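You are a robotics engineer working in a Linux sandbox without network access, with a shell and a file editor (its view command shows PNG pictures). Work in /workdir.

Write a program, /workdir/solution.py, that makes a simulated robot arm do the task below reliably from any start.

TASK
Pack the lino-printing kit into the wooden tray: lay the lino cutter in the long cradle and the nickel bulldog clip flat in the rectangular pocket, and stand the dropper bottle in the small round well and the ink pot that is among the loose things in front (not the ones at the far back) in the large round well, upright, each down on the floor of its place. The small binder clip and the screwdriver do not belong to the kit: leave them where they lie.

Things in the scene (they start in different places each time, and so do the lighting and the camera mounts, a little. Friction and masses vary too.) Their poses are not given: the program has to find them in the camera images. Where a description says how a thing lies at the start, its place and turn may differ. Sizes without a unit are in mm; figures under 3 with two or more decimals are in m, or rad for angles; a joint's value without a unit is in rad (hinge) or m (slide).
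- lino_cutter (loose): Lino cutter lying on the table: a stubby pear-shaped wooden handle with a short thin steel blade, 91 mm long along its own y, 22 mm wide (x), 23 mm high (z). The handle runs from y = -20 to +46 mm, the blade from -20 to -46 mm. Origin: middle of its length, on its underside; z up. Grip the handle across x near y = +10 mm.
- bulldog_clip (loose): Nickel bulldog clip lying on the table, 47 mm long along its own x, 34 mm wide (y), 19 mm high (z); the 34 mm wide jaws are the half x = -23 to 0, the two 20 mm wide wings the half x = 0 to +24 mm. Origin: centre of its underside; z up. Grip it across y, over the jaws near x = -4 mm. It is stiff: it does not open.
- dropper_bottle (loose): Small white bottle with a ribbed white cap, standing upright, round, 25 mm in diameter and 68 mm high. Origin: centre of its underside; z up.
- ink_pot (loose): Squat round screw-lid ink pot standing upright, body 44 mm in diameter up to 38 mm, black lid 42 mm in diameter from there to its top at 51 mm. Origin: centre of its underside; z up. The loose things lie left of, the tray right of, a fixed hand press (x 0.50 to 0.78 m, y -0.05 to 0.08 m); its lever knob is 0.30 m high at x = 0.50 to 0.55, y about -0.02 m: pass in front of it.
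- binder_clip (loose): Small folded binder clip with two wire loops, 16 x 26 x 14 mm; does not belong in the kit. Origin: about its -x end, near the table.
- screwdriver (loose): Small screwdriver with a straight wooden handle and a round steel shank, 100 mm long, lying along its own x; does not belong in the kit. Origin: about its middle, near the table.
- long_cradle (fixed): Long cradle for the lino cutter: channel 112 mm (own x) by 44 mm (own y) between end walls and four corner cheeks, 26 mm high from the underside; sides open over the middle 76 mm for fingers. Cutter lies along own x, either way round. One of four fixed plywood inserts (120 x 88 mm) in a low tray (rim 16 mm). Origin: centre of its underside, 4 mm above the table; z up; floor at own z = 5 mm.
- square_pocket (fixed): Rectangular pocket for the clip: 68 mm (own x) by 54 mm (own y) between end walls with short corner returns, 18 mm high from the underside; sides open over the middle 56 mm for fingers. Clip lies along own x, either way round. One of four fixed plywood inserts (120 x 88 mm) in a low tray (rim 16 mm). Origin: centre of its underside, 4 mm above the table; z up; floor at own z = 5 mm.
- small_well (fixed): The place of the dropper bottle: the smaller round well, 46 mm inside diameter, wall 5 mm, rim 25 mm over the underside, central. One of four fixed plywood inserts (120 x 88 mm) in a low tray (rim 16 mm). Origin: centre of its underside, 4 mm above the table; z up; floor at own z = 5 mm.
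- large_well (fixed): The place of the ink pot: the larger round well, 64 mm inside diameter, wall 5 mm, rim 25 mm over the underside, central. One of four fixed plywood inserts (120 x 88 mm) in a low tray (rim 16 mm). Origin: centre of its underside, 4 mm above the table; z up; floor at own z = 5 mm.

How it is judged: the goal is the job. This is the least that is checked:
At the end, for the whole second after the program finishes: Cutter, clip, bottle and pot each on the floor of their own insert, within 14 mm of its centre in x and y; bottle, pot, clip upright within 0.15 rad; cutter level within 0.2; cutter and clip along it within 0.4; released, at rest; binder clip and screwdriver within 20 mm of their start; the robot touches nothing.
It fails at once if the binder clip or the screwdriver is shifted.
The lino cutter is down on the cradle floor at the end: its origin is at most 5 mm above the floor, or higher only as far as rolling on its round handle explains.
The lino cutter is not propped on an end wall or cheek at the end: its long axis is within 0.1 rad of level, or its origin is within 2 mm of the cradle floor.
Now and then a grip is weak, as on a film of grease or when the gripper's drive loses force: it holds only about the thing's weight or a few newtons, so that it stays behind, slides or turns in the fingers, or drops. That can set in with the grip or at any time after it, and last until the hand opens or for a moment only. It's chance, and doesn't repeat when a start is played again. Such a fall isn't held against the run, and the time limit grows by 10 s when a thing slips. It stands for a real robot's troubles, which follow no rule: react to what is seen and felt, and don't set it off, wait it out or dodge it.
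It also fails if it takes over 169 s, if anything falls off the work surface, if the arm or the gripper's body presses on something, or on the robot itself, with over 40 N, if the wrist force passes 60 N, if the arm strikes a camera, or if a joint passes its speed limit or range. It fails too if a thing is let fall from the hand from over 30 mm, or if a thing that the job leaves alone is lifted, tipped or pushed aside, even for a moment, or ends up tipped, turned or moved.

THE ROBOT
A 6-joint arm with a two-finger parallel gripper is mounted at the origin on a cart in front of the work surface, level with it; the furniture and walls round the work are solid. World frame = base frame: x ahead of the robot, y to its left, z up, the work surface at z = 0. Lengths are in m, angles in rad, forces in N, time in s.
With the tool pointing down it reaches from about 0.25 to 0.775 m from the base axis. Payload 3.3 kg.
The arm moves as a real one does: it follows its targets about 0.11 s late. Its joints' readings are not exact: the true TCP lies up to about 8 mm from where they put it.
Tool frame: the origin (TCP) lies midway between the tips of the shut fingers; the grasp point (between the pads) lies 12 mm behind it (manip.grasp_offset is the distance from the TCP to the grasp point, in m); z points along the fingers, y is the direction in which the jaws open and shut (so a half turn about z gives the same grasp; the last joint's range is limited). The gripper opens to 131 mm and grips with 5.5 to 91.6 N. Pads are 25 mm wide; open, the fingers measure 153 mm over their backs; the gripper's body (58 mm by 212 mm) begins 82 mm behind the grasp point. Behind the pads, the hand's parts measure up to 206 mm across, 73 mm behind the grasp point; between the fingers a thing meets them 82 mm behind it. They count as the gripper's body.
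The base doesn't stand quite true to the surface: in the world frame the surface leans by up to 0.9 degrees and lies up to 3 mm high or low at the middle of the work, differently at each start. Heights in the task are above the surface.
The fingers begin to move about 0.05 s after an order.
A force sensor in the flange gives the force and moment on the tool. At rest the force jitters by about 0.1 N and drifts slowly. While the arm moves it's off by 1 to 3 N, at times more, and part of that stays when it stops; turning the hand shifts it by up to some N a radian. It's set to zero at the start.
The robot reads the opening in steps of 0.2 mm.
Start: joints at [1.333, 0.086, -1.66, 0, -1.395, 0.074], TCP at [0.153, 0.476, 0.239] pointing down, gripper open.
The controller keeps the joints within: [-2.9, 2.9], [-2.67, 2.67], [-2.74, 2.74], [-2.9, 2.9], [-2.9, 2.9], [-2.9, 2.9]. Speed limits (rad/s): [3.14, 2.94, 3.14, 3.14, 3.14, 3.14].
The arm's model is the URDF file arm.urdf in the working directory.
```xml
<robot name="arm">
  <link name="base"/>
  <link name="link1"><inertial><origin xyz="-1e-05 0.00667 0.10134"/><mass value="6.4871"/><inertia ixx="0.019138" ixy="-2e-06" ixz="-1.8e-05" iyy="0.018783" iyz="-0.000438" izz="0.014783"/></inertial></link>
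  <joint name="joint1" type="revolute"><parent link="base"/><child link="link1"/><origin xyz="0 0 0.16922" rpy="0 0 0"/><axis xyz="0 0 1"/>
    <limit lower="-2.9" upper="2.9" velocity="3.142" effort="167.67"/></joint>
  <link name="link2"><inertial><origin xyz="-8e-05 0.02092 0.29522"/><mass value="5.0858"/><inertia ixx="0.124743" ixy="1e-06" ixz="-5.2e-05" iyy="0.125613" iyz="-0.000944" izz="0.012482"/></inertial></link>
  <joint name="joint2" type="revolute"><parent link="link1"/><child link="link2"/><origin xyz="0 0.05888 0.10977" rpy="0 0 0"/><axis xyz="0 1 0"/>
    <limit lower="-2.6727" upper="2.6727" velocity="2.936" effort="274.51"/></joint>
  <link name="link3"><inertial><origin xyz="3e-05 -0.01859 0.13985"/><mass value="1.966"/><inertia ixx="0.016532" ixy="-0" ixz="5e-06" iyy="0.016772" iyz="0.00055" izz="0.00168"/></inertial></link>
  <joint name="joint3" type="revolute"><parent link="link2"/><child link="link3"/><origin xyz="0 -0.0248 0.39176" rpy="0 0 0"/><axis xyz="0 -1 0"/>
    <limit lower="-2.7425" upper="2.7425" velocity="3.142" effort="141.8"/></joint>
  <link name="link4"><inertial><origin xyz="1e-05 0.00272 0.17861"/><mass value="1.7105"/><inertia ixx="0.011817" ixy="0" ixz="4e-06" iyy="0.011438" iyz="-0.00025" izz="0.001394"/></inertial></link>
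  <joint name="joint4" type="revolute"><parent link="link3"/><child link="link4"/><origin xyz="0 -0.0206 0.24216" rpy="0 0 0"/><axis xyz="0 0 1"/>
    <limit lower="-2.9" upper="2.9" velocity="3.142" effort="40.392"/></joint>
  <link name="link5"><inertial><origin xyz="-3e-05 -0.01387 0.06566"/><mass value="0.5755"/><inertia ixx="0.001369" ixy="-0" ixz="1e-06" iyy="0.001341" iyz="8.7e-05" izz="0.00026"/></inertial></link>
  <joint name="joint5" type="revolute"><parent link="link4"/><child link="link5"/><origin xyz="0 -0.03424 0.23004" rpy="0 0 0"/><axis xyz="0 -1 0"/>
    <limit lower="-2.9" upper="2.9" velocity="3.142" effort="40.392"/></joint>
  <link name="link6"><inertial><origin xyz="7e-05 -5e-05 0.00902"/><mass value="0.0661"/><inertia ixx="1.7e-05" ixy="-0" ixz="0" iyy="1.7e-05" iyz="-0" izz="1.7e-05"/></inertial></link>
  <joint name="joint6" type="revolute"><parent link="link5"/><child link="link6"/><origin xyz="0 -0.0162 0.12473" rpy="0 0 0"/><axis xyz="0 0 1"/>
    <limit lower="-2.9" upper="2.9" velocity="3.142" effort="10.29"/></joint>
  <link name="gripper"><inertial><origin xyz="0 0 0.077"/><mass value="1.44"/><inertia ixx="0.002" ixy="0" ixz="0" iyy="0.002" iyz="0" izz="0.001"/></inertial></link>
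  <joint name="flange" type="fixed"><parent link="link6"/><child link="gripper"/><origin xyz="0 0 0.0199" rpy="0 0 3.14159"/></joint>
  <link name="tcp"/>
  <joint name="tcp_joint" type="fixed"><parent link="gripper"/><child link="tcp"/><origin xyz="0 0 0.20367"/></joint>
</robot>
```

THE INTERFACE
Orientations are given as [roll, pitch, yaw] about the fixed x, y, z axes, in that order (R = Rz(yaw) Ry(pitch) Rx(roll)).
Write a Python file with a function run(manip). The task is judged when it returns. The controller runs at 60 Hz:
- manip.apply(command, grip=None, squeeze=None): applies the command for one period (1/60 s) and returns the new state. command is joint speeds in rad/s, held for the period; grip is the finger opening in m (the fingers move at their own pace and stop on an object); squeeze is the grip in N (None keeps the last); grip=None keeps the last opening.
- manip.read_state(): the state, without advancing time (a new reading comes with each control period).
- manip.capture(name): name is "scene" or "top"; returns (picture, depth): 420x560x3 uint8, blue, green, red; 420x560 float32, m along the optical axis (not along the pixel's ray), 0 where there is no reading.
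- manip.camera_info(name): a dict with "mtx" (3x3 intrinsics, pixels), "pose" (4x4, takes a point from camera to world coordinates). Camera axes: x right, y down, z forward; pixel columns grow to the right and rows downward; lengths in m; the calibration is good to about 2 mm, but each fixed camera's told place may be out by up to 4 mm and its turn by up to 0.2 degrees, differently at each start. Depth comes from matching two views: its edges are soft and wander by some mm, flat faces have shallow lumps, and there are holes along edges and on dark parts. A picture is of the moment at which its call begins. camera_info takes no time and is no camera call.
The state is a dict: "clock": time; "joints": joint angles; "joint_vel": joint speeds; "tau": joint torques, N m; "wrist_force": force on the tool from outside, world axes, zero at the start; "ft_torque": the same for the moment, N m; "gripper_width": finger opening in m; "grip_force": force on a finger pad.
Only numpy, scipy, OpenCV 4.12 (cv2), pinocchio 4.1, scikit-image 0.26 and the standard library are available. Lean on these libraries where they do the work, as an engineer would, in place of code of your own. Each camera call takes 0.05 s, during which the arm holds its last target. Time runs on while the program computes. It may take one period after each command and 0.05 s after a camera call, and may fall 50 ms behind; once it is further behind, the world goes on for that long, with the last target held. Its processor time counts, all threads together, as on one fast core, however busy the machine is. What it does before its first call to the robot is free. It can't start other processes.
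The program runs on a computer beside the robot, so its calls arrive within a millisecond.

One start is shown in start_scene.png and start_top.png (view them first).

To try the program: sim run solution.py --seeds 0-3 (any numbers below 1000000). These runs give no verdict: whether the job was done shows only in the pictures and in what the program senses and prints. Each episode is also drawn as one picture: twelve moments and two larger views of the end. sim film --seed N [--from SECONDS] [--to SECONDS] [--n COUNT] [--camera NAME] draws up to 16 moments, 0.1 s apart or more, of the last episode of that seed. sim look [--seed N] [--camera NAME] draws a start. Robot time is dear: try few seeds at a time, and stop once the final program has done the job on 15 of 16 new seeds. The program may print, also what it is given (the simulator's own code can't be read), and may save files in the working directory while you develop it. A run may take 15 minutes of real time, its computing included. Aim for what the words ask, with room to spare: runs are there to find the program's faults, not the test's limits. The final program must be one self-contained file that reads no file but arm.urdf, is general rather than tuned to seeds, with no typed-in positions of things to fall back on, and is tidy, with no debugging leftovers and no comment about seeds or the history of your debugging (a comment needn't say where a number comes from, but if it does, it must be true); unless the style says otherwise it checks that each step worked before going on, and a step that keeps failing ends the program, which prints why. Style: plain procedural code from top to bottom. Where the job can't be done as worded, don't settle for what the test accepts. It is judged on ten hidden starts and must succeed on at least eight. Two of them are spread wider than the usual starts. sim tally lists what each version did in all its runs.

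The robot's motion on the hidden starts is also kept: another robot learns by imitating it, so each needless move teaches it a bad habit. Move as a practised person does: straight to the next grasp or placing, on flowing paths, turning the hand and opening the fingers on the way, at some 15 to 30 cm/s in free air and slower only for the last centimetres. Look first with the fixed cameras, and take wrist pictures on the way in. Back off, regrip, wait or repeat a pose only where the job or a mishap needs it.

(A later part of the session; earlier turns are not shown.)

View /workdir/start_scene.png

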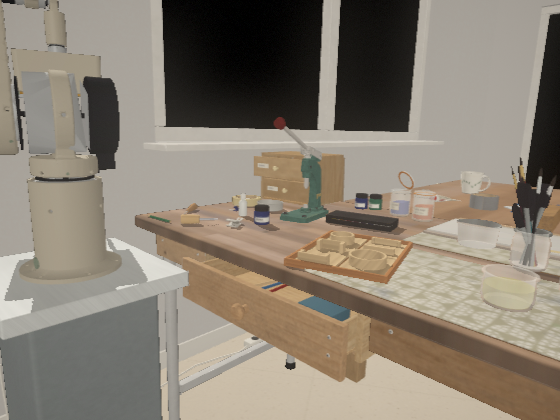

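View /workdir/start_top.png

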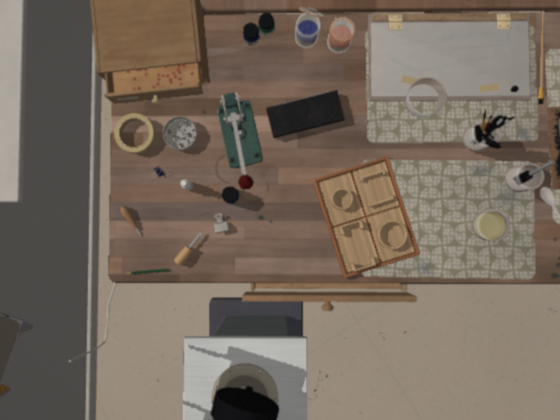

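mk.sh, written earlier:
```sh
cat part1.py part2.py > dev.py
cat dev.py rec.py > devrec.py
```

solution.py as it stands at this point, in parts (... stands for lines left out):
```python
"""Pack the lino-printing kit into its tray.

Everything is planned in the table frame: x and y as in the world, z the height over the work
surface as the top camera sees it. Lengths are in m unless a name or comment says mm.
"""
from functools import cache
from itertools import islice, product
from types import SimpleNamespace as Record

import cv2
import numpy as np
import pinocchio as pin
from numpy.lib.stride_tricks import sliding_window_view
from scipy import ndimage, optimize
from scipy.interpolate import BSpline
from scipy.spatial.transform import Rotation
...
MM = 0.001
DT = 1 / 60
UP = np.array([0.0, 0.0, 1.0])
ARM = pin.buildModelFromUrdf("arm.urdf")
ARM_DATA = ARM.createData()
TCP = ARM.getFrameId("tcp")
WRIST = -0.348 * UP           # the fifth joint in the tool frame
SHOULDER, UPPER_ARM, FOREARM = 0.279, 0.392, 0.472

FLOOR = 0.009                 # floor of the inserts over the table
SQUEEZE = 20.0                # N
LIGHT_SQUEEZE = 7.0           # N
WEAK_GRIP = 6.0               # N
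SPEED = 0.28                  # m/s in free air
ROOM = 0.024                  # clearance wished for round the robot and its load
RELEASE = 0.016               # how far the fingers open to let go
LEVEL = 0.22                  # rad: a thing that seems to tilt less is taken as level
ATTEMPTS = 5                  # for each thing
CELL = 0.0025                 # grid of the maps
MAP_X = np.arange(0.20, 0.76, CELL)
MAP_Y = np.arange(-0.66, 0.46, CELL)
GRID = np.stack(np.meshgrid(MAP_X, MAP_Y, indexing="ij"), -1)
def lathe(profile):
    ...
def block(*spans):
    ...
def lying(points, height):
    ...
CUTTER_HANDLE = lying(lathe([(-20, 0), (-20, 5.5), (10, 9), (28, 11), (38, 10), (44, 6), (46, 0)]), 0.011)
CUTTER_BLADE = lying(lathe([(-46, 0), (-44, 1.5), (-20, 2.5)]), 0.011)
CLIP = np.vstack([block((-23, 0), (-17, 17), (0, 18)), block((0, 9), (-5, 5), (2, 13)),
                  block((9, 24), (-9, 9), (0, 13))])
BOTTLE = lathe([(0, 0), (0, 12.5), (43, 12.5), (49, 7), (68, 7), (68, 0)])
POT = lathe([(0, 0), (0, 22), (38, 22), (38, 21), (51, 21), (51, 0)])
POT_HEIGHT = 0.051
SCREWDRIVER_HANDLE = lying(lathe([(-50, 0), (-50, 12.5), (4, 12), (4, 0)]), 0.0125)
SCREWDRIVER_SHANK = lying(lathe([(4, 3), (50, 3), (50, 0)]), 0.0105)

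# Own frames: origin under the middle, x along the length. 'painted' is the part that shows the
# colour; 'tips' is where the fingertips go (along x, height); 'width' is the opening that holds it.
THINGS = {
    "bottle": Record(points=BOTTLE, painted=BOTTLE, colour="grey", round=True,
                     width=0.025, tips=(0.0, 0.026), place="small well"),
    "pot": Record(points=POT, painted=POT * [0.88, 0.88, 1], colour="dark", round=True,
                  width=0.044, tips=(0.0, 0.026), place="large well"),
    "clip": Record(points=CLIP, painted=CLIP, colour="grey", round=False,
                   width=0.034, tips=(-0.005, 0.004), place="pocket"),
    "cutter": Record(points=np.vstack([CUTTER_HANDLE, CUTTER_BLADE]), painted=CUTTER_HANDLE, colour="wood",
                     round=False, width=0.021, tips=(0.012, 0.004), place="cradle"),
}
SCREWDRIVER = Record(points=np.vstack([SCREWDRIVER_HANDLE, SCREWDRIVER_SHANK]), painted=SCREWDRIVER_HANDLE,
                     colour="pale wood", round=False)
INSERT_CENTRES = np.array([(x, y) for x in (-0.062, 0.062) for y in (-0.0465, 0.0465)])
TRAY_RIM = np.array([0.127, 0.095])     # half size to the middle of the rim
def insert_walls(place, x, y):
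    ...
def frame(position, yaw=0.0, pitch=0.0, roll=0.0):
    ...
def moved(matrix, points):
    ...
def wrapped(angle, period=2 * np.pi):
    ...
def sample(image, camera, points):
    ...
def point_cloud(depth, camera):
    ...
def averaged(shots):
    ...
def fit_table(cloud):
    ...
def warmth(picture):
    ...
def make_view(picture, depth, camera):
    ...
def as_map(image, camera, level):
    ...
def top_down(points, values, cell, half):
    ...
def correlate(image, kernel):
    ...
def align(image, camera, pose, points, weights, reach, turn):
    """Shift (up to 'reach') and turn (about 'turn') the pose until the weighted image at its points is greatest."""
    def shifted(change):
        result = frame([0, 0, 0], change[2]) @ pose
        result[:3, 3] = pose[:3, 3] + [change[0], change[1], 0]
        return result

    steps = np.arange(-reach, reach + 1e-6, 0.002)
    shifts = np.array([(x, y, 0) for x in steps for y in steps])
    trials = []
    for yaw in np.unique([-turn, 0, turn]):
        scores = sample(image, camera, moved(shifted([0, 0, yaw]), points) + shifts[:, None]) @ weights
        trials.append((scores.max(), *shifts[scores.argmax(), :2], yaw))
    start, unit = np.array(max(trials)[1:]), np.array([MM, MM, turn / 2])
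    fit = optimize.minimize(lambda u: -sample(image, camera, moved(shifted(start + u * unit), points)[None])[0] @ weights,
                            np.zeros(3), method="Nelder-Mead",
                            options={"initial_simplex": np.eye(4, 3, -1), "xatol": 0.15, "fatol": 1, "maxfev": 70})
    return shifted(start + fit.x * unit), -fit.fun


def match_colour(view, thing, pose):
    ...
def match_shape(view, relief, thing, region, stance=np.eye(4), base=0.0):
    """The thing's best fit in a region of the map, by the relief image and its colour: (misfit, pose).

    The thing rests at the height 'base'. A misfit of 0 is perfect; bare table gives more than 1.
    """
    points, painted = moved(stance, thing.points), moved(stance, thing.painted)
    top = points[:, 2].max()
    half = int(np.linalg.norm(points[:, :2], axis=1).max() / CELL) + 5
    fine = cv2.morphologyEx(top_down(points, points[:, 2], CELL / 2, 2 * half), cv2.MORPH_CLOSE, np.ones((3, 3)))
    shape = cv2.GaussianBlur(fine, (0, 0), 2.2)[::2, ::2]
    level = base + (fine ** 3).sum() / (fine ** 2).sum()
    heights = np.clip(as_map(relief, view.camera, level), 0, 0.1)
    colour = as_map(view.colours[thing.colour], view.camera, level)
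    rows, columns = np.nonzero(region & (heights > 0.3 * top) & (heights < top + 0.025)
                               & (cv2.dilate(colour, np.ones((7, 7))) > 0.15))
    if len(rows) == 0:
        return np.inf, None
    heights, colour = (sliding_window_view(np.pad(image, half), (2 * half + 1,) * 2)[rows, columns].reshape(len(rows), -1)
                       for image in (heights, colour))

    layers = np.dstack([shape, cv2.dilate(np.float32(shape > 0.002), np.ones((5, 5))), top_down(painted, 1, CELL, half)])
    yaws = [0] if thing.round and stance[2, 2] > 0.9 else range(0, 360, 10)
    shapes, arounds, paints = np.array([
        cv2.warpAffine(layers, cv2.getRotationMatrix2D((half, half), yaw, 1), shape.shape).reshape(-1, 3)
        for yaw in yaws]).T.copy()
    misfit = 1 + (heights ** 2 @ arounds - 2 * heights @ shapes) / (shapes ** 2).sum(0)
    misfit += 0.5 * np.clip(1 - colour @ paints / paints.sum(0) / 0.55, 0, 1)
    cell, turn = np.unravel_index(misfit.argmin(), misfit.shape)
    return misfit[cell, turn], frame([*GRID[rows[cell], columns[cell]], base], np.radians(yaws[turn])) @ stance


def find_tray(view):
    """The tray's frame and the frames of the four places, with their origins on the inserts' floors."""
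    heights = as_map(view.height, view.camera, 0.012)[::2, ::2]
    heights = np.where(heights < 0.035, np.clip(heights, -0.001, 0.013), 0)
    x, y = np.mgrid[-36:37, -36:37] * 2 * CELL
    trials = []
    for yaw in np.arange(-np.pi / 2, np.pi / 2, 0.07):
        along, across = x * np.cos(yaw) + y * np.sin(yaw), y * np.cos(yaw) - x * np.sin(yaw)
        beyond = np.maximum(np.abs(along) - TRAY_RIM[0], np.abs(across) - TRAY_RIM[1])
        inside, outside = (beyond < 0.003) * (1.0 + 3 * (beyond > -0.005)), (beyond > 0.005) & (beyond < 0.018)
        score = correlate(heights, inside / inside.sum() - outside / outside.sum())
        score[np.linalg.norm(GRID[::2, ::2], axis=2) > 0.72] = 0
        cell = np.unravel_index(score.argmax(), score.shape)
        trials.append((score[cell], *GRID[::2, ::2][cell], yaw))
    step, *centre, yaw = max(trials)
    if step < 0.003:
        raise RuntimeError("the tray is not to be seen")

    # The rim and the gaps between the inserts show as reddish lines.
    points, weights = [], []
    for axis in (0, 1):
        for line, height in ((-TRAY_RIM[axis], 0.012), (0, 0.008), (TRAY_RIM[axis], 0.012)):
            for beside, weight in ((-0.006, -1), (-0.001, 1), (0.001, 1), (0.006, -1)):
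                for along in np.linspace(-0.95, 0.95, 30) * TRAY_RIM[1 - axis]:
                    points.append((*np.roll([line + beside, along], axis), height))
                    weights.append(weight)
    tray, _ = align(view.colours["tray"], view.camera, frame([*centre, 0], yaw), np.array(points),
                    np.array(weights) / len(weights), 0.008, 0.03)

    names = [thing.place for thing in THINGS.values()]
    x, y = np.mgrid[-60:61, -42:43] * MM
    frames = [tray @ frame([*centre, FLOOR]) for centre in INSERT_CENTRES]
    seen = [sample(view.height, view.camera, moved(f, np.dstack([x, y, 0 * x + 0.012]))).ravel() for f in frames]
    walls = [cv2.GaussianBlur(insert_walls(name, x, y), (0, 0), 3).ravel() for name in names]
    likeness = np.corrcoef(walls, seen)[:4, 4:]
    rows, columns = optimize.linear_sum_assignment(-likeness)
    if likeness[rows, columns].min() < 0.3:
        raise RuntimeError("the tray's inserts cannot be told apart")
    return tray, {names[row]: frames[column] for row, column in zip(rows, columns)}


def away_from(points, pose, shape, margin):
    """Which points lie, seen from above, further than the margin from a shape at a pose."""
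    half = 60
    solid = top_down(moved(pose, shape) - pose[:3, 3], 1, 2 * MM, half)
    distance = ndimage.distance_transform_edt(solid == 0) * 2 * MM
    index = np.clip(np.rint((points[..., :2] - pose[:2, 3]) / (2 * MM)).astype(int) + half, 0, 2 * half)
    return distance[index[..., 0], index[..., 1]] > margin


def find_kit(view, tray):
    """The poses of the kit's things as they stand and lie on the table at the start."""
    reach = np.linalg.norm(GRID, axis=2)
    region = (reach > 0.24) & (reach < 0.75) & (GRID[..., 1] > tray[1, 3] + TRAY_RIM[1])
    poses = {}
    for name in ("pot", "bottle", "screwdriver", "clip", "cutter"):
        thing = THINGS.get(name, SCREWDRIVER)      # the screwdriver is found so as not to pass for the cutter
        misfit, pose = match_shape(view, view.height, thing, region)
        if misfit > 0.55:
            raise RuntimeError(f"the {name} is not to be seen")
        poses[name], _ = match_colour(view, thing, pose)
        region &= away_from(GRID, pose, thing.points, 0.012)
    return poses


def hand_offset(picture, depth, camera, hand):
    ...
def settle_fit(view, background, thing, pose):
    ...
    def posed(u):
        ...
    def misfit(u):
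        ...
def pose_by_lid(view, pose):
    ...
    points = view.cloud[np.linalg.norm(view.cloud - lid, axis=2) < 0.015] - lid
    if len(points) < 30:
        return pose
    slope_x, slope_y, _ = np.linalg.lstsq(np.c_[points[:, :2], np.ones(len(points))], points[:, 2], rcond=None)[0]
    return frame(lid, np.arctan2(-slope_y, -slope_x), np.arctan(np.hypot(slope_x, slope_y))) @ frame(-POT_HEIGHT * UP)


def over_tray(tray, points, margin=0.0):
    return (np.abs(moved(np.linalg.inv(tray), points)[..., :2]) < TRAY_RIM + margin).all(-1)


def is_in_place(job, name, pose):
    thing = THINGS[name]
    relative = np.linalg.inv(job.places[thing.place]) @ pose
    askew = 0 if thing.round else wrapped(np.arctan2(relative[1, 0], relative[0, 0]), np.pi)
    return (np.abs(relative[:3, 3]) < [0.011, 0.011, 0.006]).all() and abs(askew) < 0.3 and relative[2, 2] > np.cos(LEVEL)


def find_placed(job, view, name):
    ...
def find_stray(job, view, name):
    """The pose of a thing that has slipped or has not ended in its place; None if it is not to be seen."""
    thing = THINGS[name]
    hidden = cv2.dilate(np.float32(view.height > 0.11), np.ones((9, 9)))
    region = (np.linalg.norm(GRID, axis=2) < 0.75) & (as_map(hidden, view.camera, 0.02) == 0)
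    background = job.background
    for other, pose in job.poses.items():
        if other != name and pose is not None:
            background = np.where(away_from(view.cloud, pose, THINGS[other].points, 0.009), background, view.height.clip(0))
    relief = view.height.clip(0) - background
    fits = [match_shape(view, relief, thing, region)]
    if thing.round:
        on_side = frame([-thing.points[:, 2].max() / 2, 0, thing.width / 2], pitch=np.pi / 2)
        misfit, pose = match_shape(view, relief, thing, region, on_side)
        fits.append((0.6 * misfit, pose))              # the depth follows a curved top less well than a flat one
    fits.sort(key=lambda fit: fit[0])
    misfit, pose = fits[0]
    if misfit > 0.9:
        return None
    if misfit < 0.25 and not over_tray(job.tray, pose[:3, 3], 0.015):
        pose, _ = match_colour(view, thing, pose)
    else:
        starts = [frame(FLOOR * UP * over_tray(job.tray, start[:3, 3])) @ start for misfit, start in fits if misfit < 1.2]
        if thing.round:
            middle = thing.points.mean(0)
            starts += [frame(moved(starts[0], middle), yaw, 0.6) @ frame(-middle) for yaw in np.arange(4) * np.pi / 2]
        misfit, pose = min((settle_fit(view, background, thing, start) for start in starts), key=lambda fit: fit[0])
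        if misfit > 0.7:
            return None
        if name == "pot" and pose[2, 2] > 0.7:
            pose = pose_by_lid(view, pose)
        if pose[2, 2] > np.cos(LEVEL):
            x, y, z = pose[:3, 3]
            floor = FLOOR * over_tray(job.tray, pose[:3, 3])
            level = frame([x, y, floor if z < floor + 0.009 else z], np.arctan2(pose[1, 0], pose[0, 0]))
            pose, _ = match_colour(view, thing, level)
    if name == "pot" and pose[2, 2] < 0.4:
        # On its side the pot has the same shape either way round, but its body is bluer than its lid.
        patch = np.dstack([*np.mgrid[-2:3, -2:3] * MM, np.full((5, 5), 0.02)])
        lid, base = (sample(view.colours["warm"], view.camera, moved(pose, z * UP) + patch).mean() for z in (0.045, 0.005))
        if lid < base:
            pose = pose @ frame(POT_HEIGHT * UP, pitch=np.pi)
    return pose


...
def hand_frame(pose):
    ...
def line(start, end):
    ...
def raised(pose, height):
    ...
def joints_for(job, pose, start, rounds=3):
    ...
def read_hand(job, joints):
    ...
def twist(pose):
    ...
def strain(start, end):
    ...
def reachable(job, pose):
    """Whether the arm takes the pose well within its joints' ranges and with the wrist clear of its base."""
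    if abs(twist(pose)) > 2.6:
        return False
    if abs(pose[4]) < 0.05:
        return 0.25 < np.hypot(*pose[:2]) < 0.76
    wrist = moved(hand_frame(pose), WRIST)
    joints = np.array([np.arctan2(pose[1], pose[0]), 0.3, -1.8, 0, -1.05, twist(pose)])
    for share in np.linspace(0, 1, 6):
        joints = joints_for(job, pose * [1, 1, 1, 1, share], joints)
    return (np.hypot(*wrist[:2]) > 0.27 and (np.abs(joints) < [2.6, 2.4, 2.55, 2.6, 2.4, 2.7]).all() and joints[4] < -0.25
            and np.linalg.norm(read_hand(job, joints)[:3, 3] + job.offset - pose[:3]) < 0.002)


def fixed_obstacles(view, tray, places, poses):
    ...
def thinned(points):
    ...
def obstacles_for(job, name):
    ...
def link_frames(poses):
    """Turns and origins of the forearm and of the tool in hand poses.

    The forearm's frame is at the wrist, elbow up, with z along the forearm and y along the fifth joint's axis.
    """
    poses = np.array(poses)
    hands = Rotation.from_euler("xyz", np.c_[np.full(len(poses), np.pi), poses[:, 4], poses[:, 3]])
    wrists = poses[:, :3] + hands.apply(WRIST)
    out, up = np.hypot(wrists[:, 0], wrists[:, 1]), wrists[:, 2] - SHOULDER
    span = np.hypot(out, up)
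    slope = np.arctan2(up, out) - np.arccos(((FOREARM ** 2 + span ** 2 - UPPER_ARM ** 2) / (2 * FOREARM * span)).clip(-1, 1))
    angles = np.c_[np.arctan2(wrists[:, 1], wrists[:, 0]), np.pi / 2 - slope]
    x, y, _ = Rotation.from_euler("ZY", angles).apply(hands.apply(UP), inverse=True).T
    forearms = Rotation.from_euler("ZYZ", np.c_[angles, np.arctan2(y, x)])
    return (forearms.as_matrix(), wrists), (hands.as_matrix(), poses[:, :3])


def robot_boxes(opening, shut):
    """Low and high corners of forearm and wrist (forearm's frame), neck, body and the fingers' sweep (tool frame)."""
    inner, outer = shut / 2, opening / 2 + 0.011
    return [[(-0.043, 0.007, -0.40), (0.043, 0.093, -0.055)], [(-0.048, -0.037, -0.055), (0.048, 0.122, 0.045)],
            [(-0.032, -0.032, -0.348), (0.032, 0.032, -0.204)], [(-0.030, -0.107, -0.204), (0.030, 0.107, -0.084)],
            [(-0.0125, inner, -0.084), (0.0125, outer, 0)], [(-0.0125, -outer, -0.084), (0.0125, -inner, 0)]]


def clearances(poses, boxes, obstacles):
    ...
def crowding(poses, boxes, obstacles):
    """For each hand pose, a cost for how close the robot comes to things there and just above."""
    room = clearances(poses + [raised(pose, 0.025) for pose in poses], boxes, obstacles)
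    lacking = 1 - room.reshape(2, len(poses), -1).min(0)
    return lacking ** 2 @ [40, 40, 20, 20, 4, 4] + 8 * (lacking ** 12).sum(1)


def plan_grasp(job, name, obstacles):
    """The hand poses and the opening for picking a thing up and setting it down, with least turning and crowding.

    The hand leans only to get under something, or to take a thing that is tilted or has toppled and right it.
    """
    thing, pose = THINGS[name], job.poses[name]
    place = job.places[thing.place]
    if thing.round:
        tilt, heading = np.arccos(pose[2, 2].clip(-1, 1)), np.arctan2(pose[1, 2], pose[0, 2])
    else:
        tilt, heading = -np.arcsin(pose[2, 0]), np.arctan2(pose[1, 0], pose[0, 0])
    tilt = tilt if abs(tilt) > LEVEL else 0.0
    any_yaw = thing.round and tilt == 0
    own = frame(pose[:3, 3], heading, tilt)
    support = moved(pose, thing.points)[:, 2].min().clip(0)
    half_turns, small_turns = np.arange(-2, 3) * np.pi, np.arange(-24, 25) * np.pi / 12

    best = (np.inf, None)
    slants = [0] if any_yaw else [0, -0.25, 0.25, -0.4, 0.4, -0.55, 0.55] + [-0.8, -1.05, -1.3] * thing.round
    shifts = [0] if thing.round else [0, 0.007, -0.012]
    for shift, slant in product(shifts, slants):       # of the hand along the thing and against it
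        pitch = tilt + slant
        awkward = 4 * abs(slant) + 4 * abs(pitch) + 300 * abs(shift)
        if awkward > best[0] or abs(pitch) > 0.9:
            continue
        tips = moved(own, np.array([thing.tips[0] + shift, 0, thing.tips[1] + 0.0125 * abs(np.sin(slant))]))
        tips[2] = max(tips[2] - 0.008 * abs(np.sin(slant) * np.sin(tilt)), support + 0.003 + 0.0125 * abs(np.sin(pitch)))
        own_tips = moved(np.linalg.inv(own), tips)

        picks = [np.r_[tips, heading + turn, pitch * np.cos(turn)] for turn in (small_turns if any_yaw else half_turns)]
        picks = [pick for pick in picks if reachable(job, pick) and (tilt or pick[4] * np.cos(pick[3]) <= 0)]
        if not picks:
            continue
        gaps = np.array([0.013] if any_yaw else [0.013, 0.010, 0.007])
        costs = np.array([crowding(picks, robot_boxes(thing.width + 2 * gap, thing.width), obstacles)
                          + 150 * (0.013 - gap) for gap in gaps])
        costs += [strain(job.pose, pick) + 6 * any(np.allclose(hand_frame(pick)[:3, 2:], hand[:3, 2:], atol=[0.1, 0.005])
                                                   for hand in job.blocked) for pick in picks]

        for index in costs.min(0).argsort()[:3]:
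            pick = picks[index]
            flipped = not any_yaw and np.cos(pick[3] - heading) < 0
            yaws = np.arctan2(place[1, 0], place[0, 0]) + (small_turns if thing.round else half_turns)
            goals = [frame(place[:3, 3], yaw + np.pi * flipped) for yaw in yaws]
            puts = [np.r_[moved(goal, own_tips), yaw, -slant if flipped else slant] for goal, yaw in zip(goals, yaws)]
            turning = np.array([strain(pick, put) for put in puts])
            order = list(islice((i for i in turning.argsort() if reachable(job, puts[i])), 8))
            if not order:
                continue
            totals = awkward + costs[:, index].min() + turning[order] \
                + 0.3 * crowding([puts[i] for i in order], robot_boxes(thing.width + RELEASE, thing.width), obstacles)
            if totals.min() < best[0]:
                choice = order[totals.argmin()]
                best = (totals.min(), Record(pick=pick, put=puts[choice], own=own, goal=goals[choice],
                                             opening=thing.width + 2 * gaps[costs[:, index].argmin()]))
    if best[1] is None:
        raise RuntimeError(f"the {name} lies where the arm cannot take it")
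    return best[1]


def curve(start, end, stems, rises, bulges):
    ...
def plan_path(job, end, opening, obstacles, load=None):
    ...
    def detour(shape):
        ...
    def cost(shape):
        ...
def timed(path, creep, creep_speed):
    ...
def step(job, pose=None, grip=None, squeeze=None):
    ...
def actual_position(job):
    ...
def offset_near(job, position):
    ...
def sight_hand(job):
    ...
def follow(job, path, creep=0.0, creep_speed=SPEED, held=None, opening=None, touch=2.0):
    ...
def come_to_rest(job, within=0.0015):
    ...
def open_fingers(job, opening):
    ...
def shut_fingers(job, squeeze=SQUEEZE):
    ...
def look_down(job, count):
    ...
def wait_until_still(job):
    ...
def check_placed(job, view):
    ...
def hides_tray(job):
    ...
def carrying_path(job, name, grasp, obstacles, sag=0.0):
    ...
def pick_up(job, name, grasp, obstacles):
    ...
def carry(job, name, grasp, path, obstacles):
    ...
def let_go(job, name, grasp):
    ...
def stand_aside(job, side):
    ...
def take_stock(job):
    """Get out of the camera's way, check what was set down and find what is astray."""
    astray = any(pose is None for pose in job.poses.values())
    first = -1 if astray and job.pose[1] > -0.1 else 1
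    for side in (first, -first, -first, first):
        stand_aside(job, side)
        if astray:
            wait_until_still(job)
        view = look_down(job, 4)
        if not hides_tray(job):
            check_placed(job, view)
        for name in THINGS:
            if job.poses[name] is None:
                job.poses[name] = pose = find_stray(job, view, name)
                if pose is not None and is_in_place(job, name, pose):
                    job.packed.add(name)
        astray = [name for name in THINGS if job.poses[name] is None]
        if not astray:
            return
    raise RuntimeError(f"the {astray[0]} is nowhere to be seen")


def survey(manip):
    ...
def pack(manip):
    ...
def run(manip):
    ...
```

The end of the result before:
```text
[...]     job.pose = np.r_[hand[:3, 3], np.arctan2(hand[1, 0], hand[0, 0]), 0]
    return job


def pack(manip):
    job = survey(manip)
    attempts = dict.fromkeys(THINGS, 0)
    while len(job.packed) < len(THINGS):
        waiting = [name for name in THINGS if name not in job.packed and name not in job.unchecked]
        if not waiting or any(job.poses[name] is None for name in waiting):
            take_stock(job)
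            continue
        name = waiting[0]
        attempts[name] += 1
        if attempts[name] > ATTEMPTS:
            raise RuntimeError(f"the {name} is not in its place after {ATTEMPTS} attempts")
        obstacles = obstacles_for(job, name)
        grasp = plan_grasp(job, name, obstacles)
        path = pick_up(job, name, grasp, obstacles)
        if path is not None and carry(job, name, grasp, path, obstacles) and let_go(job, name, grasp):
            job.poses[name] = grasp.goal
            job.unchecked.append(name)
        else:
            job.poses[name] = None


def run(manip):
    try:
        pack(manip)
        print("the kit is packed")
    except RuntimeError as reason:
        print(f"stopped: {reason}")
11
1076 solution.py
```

```bash
cd /workdir; python - <<'E'
def sub(a,b):
    global s
    assert a in s,a
    s=s.replace(a,b)
s=open('part1.py').read()
sub("    step, *centre, yaw = max(trials)\n    if step <","    standing_out, *centre, yaw = max(trials)\n    if standing_out <")
sub("for line, height in","for across, height in");sub("[line + beside","[across + beside")
sub("(GRID[..., 1] > tray[1, 3] + TRAY_RIM[1])","(GRID[..., 1] > tray[1, 3])\n    region &= ~over_tray(tray, np.dstack([GRID, 0 * reach]), 0.01)")
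sub("def away_from",'''def over_tray(tray, points, margin=0.0):
    return (np.abs(moved(np.linalg.inv(tray), points)[..., :2]) < TRAY_RIM + margin).all(-1)


def away_from''')
sub("""    fit = optimize.minimize(lambda u: -sample(image, camera, moved(shifted(start + u * unit), points)[None])[0] @ weights,
                            np.zeros(3), method="Nelder-Mead",""","""
    def loss(u):
        return -sample(image, camera, moved(shifted(start + u * unit), points)[None])[0] @ weights

    fit = optimize.minimize(loss, np.zeros(3), method="Nelder-Mead",""")
sub("""    heights, colour = (sliding_window_view(np.pad(image, half), (2 * half + 1,) * 2)[rows, columns].reshape(len(rows), -1)
                       for image in (heights, colour))""","""    windows = (sliding_window_view(np.pad(image, half), shape.shape) for image in (heights, colour))
    heights, colour = (window[rows, columns].reshape(len(rows), -1) for window in windows)""")
sub("""    layers = np.dstack([shape, cv2.dilate(np.float32(shape > 0.002), np.ones((5, 5))), top_down(painted, 1, CELL, half)])""","""    around = cv2.dilate(np.float32(shape > 0.002), np.ones((5, 5)))
    layers = np.dstack([shape, around, top_down(painted, 1, CELL, half)])""")
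sub("""'painted' is the part that shows the
# colour; 'tips'""","""'painted' is the part that shows the
# colour (the pot's dark patch is a little smaller than the pot); 'tips'""")
sub("""is where the fingertips go (along x, height); 'width' is the opening that holds it.""","""is where the fingertips go
# (along x, height); 'width' is the opening that holds it.""")
sub('''surface as the top camera sees it. Lengths''','''surface as the top camera sees it. The same camera finds the things, the places and the hand itself,
so the errors of its mount and of the joints' readings drop out. Lengths''')
sub(" are in m unless a name or comment says mm."," are in m unless said otherwise.")
open('part1.py','w').write(s)
s=open('part2.py').read()
i=s.index("def over_tray");j=s.index("def is_in_place");s=s[:i]+s[j:]
sub("""    return (np.abs(relative[:3, 3]) < [0.011, 0.011, 0.006]).all() and abs""","""    centred = (np.abs(relative[:3, 3]) < [0.011, 0.011, 0.006]).all()
    return centred and abs""")
sub("""            background = np.where(away_from(view.cloud, pose, THINGS[other].points, 0.009), background, view.height.clip(0))""","""            elsewhere = away_from(view.cloud, pose, THINGS[other].points, 0.009)
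            background = np.where(elsewhere, background, view.height.clip(0))""")
sub("""[frame(FLOOR * UP * over_tray(job.tray, start[:3, 3])) @ start for misfit, start in fits if misfit < 1.2]""","""[frame(FLOOR * UP * over_tray(job.tray, start[:3, 3])) @ start
                  for misfit, start in fits if misfit < 1.2]""")
sub("""moved(pose, z * UP) + patch).mean() for z""","""moved(pose, z * UP) + patch).mean()
                     for z""")
sub("""    return (np.hypot(*wrist[:2]) > 0.27 and (np.abs(joints) < [2.6, 2.4, 2.55, 2.6, 2.4, 2.7]).all() and joints[4] < -0.25
            and np.linalg.norm(read_hand(job, joints)[:3, 3] + job.offset - pose[:3]) < 0.002)""","""    in_range = (np.abs(joints) < [2.6, 2.4, 2.55, 2.6, 2.4, 2.7]).all() and joints[4] < -0.25
    arrives = np.linalg.norm(read_hand(job, joints)[:3, 3] + job.offset - pose[:3]) < 0.002
    return in_range and arrives and np.hypot(*wrist[:2]) > 0.27""")
sub("""    slope = np.arctan2(up, out) - np.arccos(((FOREARM ** 2 + span ** 2 - UPPER_ARM ** 2) / (2 * FOREARM * span)).clip(-1, 1))""","""    cosine = (FOREARM ** 2 + span ** 2 - UPPER_ARM ** 2) / (2 * FOREARM * span)
    slope = np.arctan2(up, out) - np.arccos(cosine.clip(-1, 1))""")
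sub("""        tips[2] = max(tips[2] - 0.008 * abs(np.sin(slant) * np.sin(tilt)), support + 0.003 + 0.0125 * abs(np.sin(pitch)))""","""        tips[2] -= 0.008 * abs(np.sin(slant) * np.sin(tilt))                        # past a toppled thing's axis
        tips[2] = max(tips[2], support + 0.003 + PAD_HALF * abs(np.sin(pitch)))     # the pads' corners stay clear""")
sub("thing.tips[1] + 0.0125 *","thing.tips[1] + PAD_HALF *")
sub("""            [(-0.0125, inner, -0.084), (0.0125, outer, 0)], [(-0.0125, -outer, -0.084), (0.0125, -inner, 0)]]""","""            [(-PAD_HALF, inner, -0.084), (PAD_HALF, outer, 0)], [(-PAD_HALF, -outer, -0.084), (PAD_HALF, -inner, 0)]]""")
sub("""        costs += [strain(job.pose, pick) + 6 * any(np.allclose(hand_frame(pick)[:3, 2:], hand[:3, 2:], atol=[0.1, 0.005])
                                                   for hand in job.blocked) for pick in picks]""","""        costs += [strain(job.pose, pick) + 6 * was_blocked(job, pick) for pick in picks]""")
sub("def plan_grasp",'''def was_blocked(job, pose):
    """Whether the fingers have been stopped before on their way to much the same pose."""
    hand = hand_frame(pose)
    return any(np.allclose(hand[:3, 2:], tried[:3, 2:], atol=[0.1, 0.005]) for tried in job.blocked)


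def plan_grasp''')
sub("""        if not hides_tray(job):
            check_placed(job, view)
        for name in THINGS:""","""        if not hides_tray(job):
            job.unchecked, job.packed = job.unchecked + sorted(job.packed), set()
            check_placed(job, view)
        for name in THINGS:""")
sub("check what was set down and find","check all that is in the tray and find")
open('part2.py','w').write(s)
s=open('part1.py').read()
sub("SHOULDER, UPPER","PAD_HALF = 0.0125             # half the width of a finger pad\nSHOULDER, UPPER")
open('part1.py','w').write(s)
E
sed -i "s/grep -v 'XX'//" mk.sh; echo "grep -v 'print(f\?\"DBG' dev.py > solution.py" >> mk.sh; sh mk.sh; awk 'length>120' solution.py; grep -c DBG solution.py; sed -n '1,75p;/^def curve/,/-- moving/p' solution.py; sim run devrec.py --seeds 100-107 > out.txt;  grep -v -E "DBG (sight|path|grip|push|settle|stray|plan)|printed|drawn|TAG" out.txt | grep -v "carry.*touched aside=[0-3]\.. above=-\?[0-2]\."
```

```text
0
"""Pack the lino-printing kit into its tray.

Everything is planned in the table frame: x and y as in the world, z the height over the work
surface as the top camera sees it. The same camera finds the things, the places and the hand itself,
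so the errors of its mount and of the joints' readings drop out. Lengths are in m unless said otherwise.
"""
from functools import cache
from itertools import islice, product
from types import SimpleNamespace as Record

import cv2
import numpy as np
import pinocchio as pin
from numpy.lib.stride_tricks import sliding_window_view
from scipy import ndimage, optimize
from scipy.interpolate import BSpline
from scipy.spatial.transform import Rotation

cv2.setNumThreads(1)

MM = 0.001
DT = 1 / 60
UP = np.array([0.0, 0.0, 1.0])
ARM = pin.buildModelFromUrdf("arm.urdf")
ARM_DATA = ARM.createData()
TCP = ARM.getFrameId("tcp")
WRIST = -0.348 * UP           # the fifth joint in the tool frame
PAD_HALF = 0.0125             # half the width of a finger pad
SHOULDER, UPPER_ARM, FOREARM = 0.279, 0.392, 0.472

FLOOR = 0.009                 # floor of the inserts over the table
SQUEEZE = 20.0                # N
LIGHT_SQUEEZE = 7.0           # N
WEAK_GRIP = 6.0               # N
SPEED = 0.28                  # m/s in free air
ROOM = 0.024                  # clearance wished for round the robot and its load
RELEASE = 0.016               # how far the fingers open to let go
LEVEL = 0.22                  # rad: a thing that seems to tilt less is taken as level
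ATTEMPTS = 5                  # for each thing
CELL = 0.0025                 # grid of the maps
MAP_X = np.arange(0.20, 0.76, CELL)
MAP_Y = np.arange(-0.66, 0.46, CELL)
GRID = np.stack(np.meshgrid(MAP_X, MAP_Y, indexing="ij"), -1)


# ---------------------------------------------------------------- shapes

def lathe(profile):
    """Surface points of a body turned about z, from its (z, radius) profile in mm."""
    profile = np.array(profile, float)
    along = np.r_[0, np.cumsum(np.linalg.norm(np.diff(profile, axis=0), axis=1))]
    rings = []
    for s in np.arange(0, along[-1], 1.2):
        z, radius = (np.interp(s, along, column) for column in profile.T)
        angle = np.linspace(0, 2 * np.pi, int(5 * radius) + 1, endpoint=False)
        rings.append(np.c_[radius * np.cos(angle), radius * np.sin(angle), np.full(len(angle), z)])
    return np.vstack(rings) * MM


def block(*spans):
    """Surface points of a box, from its x, y and z spans in mm."""
    axes = [np.linspace(low, high, int((high - low) / 1.2) + 2) for low, high in spans]
    points = np.stack(np.meshgrid(*axes), -1).reshape(-1, 3)
    low, high = np.transpose(spans)
    return points[((points == low) | (points == high)).any(1)] * MM


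def lying(points, height):
    """A turned body laid along x with its axis at the given height."""
    return points[:, [2, 1, 0]] + height * UP


CUTTER_HANDLE = lying(lathe([(-20, 0), (-20, 5.5), (10, 9), (28, 11), (38, 10), (44, 6), (46, 0)]), 0.011)
CUTTER_BLADE = lying(lathe([(-46, 0), (-44, 1.5), (-20, 2.5)]), 0.011)
CLIP = np.vstack([block((-23, 0), (-17, 17), (0, 18)), block((0, 9), (-5, 5), (2, 13)),
def curve(start, end, stems, rises, bulges):
    """Hand poses every 2 mm or so: straight up a stem, over in an arc, straight down a stem.

    A bulge draws its half of the arc in towards the base and out to the side, round the press.
    """
    halves = []
    rises = [stem + rise if stem else 0 for stem, rise in zip(stems, rises)]
    for near, far, stem, rise, bulge in zip((start[:3], end[:3]), (end[:3], start[:3]), stems, rises, bulges):
        over = near + [-0.25 * bulge, np.sign(near[1] - far[1]) * 1.4 * bulge ** 3, rise] if rise else near
        via = over + 0.32 * (1 - (bulge / 0.28) ** 3) * (far - near) - [0.65 * bulge, 0, 0]
        via[2] = 0.75 * over[2] + 0.25 * (far[2] + sum(rises) - rise)
        via[:2] *= max(1, 0.30 / np.hypot(*via[:2]))
        halves.append([near, near + 0.5 * stem * UP, near + 1.3 * stem * UP, over, via] if rise else [near, via])
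    knots = np.array(halves[0] + halves[1][::-1])
    points = BSpline(np.r_[0, 0, np.linspace(0, 1, len(knots) - 1), 1, 1], knots, 2)(np.linspace(0, 1, 400))
    along = np.r_[0, np.cumsum(np.linalg.norm(np.diff(points, axis=0), axis=1))]
    even = np.linspace(0, along[-1], int(along[-1] / 0.002) + 3)
    points = np.transpose([np.interp(even, along, column) for column in points.T])
    first = min(0.045 + 2 * bulges[0] ** 2, 0.3 * along[-1])
    last = max(along[-1] - 0.065 - 2 * bulges[1] ** 2, 0.65 * along[-1])
    turned = (1 - np.cos(np.pi * np.clip((even - first) / (last - first), 0, 1))) / 2
    return np.c_[points, start[3:] + turned[:, None] * (end[3:] - start[3:])]


def plan_path(job, end, opening, obstacles, load=None):
    """A short curve to a hand pose that keeps the robot clear, and its load (points in the tool frame)
    clear and back from the table's edge.
    """
    boxes = robot_boxes(opening, 0) + ([] if load is None else [[load.min(0), load.max(0)]])
    weights = np.array([3, 3, 2, 2, 1, 1, 1])[:len(boxes)]
    ends = np.array([job.pose, end])
    # No stem in free air, and a longer one where empty fingers pass down the sides of a tall thing.
    stems = [0 if z > 0.13 else 0.04 if load is None and z > 0.022 else 0.027 for z in ends[:, 2]]
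    safe_x = min(job.front_edge + 0.11, ends[:, 0].min())
    room_at_ends = clearances(ends, boxes, obstacles)

    def detour(shape):
        return abs(shape[0] - 0.04) + abs(shape[1] - 0.04) + 2.5 * (shape[2] ** 2 + shape[3] ** 2)

    @cache
    def cost(shape):
        poses = curve(job.pose, end, stems, shape[:2], shape[2:])[::9]
        aside = np.linalg.norm(poses[:, None, :2] - ends[:, :2], axis=2)
        needed = np.minimum(1, (room_at_ends + 0.5 * aside[..., None] / ROOM).min(1))
        lacking = weights * (needed - clearances(poses, boxes, obstacles)).clip(0) ** 2
        wrists = poses[:, :2] - WRIST[2] * np.sin(poses[:, 4:]) * np.c_[np.cos(poses[:, 3]), np.sin(poses[:, 3])]
        cramped = max(0.25 - np.linalg.norm(wrists, axis=1).min(), 0) / 0.05
        brink = 0 if load is None else np.mean(((safe_x - poses[:, 0]) / 0.1).clip(0) ** 2)
        return detour(shape) + lacking.max(0).sum() + 0.2 * lacking.sum() + cramped ** 2 + 3 * brink

    rises = sorted(product(*[(0.04, 0.015, 0.065, 0.10, 0.15) if stem else (0.04,) for stem in stems]),
                   key=lambda rise: detour(rise + (0, 0)))
    bulges = sorted(product((0.0, 0.05, 0.10, 0.16, 0.22, 0.28), repeat=2), key=np.linalg.norm)
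    shape = (0.065, 0.065) + bulges[0]
    for vary_rises in (False, True, False):
        for trial in [rise + shape[2:] for rise in rises] if vary_rises else [shape[:2] + bulge for bulge in bulges]:
            if detour(trial) < cost(shape) and cost(trial) < cost(shape):
                shape = trial
    return curve(job.pose, end, stems, shape[:2], shape[2:])


def timed(path, creep, creep_speed):
    """A path's poses for each control period, and the distance left; the last 'creep' of it is taken slowly."""
    steps = np.diff(path, axis=0)
    lengths = np.linalg.norm(steps[:, :3], axis=1).clip(1e-6)
    along = np.r_[0, np.cumsum(lengths)]
    left = along[-1] - along
    bend = np.linalg.norm(np.gradient(steps[:, :3] / lengths[:, None], axis=0), axis=1) / lengths
    turning = (np.abs(steps[:, 3]) + 2 * np.abs(steps[:, 4])) / lengths
    limit = np.minimum(np.sqrt(0.9 / bend.clip(1e-3)), 1.5 / turning.clip(1e-3))
    speed = np.minimum(np.r_[0, limit[1:].clip(max=SPEED), 0], creep_speed + 3.0 * (left - creep).clip(0))
    for order in (range(1, len(speed)), range(len(speed) - 2, -1, -1)):
        for i in order:
            j = i - order.step
            speed[i] = min(speed[i], np.sqrt(speed[j] ** 2 + 2 * 0.7 * lengths[min(i, j)]))
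    times = np.r_[0, np.cumsum(2 * lengths / (speed[1:] + speed[:-1]))]
    ticks = np.arange(DT, times[-1] + DT, DT)
    table = np.transpose([np.interp(ticks, times, column) for column in np.c_[path, left].T])
    return table[:, :5], table[:, 5]


# ---------------------------------------------------------------- moving
seed 100: ran (36.28 s, 0.49 s of it while the program computed)
  peaks (forces smoothed over 0.04 s; joint_speed as a share of its limit): {'wrist_N': 18.91, 'joint_speed': 0.29}
    DBG misfit 0.04 DBG check bottle off [ 3.1 -5.   0. ] askew 0.00 tilt 0.00
    DBG misfit 0.14 DBG check pot off [-0. -4.  0.] askew 0.00 tilt 0.00
    DBG misfit 0.07 DBG check clip off [-0.2 -4.1  0. ] askew 0.02 tilt 0.00
    DBG misfit 0.15 DBG check cutter off [-1.7 -2.3  0. ] askew 0.01 tilt 0.00
    DBG misfit 0.05 DBG check bottle off [ 3.1 -5.   0. ] askew 0.00 tilt 0.00
    DBG misfit 0.07 DBG check clip off [-0.1 -4.4  0. ] askew 0.02 tilt 0.00
    DBG misfit 0.14 DBG check pot off [ 0.  -4.1  0. ] askew 0.00 tilt 0.00
    the kit is packed
seed 101: ran (45.23 s, 0.68 s of it while the program computed)
  peaks (forces smoothed over 0.04 s; joint_speed as a share of its limit): {'wrist_N': 22.6, 'joint_speed': 0.27}
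    DBG misfit 0.09 DBG check bottle off [-0.8 -3.   0. ] askew 0.00 tilt 0.00
    DBG carry pot t=13.1 slipped aside=572.2 above=38.4 w=28.7 f=0.0
    the pot slipped out of the hand
    DBG found pot (array([0.542, 0.121, 0.   ]), array([0., 0., 1.]), array([1., 0., 0.]))
    DBG check pot off [135.5 557.9  -9. ] askew 0.00 tilt 0.00
    DBG misfit 0.04 DBG check pot off [-0.1 -1.2  0. ] askew 0.00 tilt 0.00
    DBG misfit 0.05 DBG check clip off [-0.6 -2.5  0. ] askew 0.00 tilt 0.00
    DBG misfit 0.07 DBG check cutter off [0.1 0.3 0. ] askew -0.06 tilt 0.00
    DBG misfit 0.12 DBG check bottle off [-0.8 -3.1  0. ] askew 0.00 tilt 0.00
    DBG misfit 0.06 DBG check clip off [-0.6 -2.9  0. ] askew -0.01 tilt 0.00
    DBG misfit 0.03 DBG check pot off [-0.1 -1.2  0. ] askew 0.00 tilt 0.00
    the kit is packed
seed 102: ran (38.53 s, 0.47 s of it while the program computed)
  peaks (forces smoothed over 0.04 s; joint_speed as a share of its limit): {'wrist_N': 23.02, 'joint_speed': 0.28}
    DBG misfit 0.07 DBG check bottle off [ 0.3 -2.9  0. ] askew 0.00 tilt 0.00
    DBG misfit 0.06 DBG check pot off [-0.6 -2.6  0. ] askew 0.00 tilt 0.00
    DBG misfit 0.10 DBG check clip off [-1.9 -1.4  0. ] askew 0.02 tilt 0.00
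    DBG misfit 0.08 DBG check cutter off [ 2.  -0.3  0. ] askew -0.04 tilt 0.00
    DBG misfit 0.06 DBG check bottle off [ 0.6 -2.9  0. ] askew 0.00 tilt 0.00
    DBG misfit 0.10 DBG check clip off [-1.9 -1.4  0. ] askew 0.03 tilt 0.00
    DBG misfit 0.05 DBG check pot off [-0.7 -2.3  0. ] askew 0.00 tilt 0.00
    the kit is packed
seed 103: ran (36.97 s, 0.65 s of it while the program computed)
  peaks (forces smoothed over 0.04 s; joint_speed as a share of its limit): {'wrist_N': 25.59, 'joint_speed': 0.29}
    DBG misfit 0.04 DBG check bottle off [-1.7 -2.2  0. ] askew 0.00 tilt 0.00
    DBG misfit 0.05 DBG check pot off [ 2.8 -0.6  0. ] askew 0.00 tilt 0.00
    DBG misfit 0.07 DBG check clip off [-1.4 -1.5  0. ] askew -0.04 tilt 0.00
    DBG misfit 0.08 DBG check cutter off [-1. -0.  0.] askew 0.01 tilt 0.00
    DBG misfit 0.03 DBG check bottle off [-1.7 -2.2  0. ] askew 0.00 tilt 0.00
    DBG misfit 0.07 DBG check clip off [-1.5 -1.5  0. ] askew -0.04 tilt 0.00
    DBG misfit 0.05 DBG check pot off [ 2.9 -0.7  0. ] askew 0.00 tilt 0.00
    the kit is packed
seed 104: ran (38.53 s, 0.4 s of it while the program computed)
  peaks (forces smoothed over 0.04 s; joint_speed as a share of its limit): {'wrist_N': 21.16, 'joint_speed': 0.28}
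    DBG misfit 0.10 DBG check bottle off [-0.1 -2.2  0. ] askew 0.00 tilt 0.00
    DBG misfit 0.02 DBG check pot off [ 0.5 -1.7  0. ] askew 0.00 tilt 0.00
    DBG misfit 0.06 DBG check clip off [-1.1 -1.3  0. ] askew 0.00 tilt 0.00
    DBG misfit 0.05 DBG check cutter off [ 0.6 -1.2  0. ] askew -0.05 tilt 0.00
    DBG misfit 0.07 DBG check bottle off [-0.1 -2.2  0. ] askew 0.00 tilt 0.00
    DBG misfit 0.08 DBG check clip off [-1.  -1.2  0. ] askew -0.00 tilt 0.00
    DBG misfit 0.01 DBG check pot off [ 0.5 -1.7  0. ] askew 0.00 tilt 0.00
    the kit is packed
seed 105: ran (37.03 s, 0.58 s of it while the program computed)
  peaks (forces smoothed over 0.04 s; joint_speed as a share of its limit): {'wrist_N': 27.9, 'joint_speed': 0.44}
    DBG misfit 0.10 DBG check bottle off [ 0.5 -4.2  0. ] askew 0.00 tilt 0.00
    DBG misfit 0.03 DBG check pot off [ 0.3 -1.4  0. ] askew 0.00 tilt 0.00
    DBG misfit 0.06 DBG check clip off [-4.  -2.3  0. ] askew -0.01 tilt 0.00
    DBG misfit 0.07 DBG check cutter off [ 1.5 -1.9  0. ] askew -0.00 tilt 0.00
    DBG misfit 0.09 DBG check bottle off [ 0.5 -4.2  0. ] askew 0.00 tilt 0.00
    DBG misfit 0.06 DBG check clip off [-4.1 -2.4  0. ] askew -0.00 tilt 0.00
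    DBG misfit 0.02 DBG check pot off [ 0.3 -1.4  0. ] askew 0.00 tilt 0.00
    the kit is packed
seed 106: ran (39.72 s, 0.47 s of it while the program computed)
  peaks (forces smoothed over 0.04 s; joint_speed as a share of its limit): {'wrist_N': 27.55, 'joint_speed': 0.32}
    DBG carry bottle t=7.7 touched aside=0.8 above=3.5 w=24.0 f=20.0
    DBG misfit 0.05 DBG check bottle off [-0.5 -3.1  0. ] askew 0.00 tilt 0.00
    DBG misfit 0.03 DBG check pot off [-1.5 -1.5  0. ] askew 0.00 tilt 0.00
    DBG misfit 0.07 DBG check clip off [-0.6 -2.6  0. ] askew -0.00 tilt 0.00
    DBG misfit 0.08 DBG check cutter off [ 0.5 -0.6  0. ] askew 0.00 tilt 0.00
    DBG misfit 0.04 DBG check bottle off [-0.6 -3.   0. ] askew 0.00 tilt 0.00
    DBG misfit 0.05 DBG check clip off [-1.  -2.5  0. ] askew -0.01 tilt 0.00
    DBG misfit 0.03 DBG check pot off [-1.6 -1.5  0. ] askew 0.00 tilt 0.00
    the kit is packed
seed 107: ran (39.87 s, 0.52 s of it while the program computed)
  peaks (forces smoothed over 0.04 s; joint_speed as a share of its limit): {'wrist_N': 18.43, 'joint_speed': 0.28}
    DBG misfit 0.09 DBG check bottle off [-2.2 -3.1  0. ] askew 0.00 tilt 0.00
    DBG misfit 0.05 DBG check pot off [ 0.7 -2.8  0. ] askew 0.00 tilt 0.00
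    DBG misfit 0.07 DBG check clip off [-0.3 -2.9  0. ] askew -0.01 tilt 0.00
    DBG misfit 0.09 DBG check cutter off [ 1.2 -0.8  0. ] askew 0.00 tilt 0.00
    DBG misfit 0.08 DBG check bottle off [-2.5 -3.1  0. ] askew 0.00 tilt 0.00
    DBG misfit 0.06 DBG check clip off [-0.4 -2.8  0. ] askew -0.01 tilt 0.00
    DBG misfit 0.05 DBG check pot off [ 0.7 -2.8  0. ] askew 0.00 tilt 0.00
    the kit is packed
8 run
```

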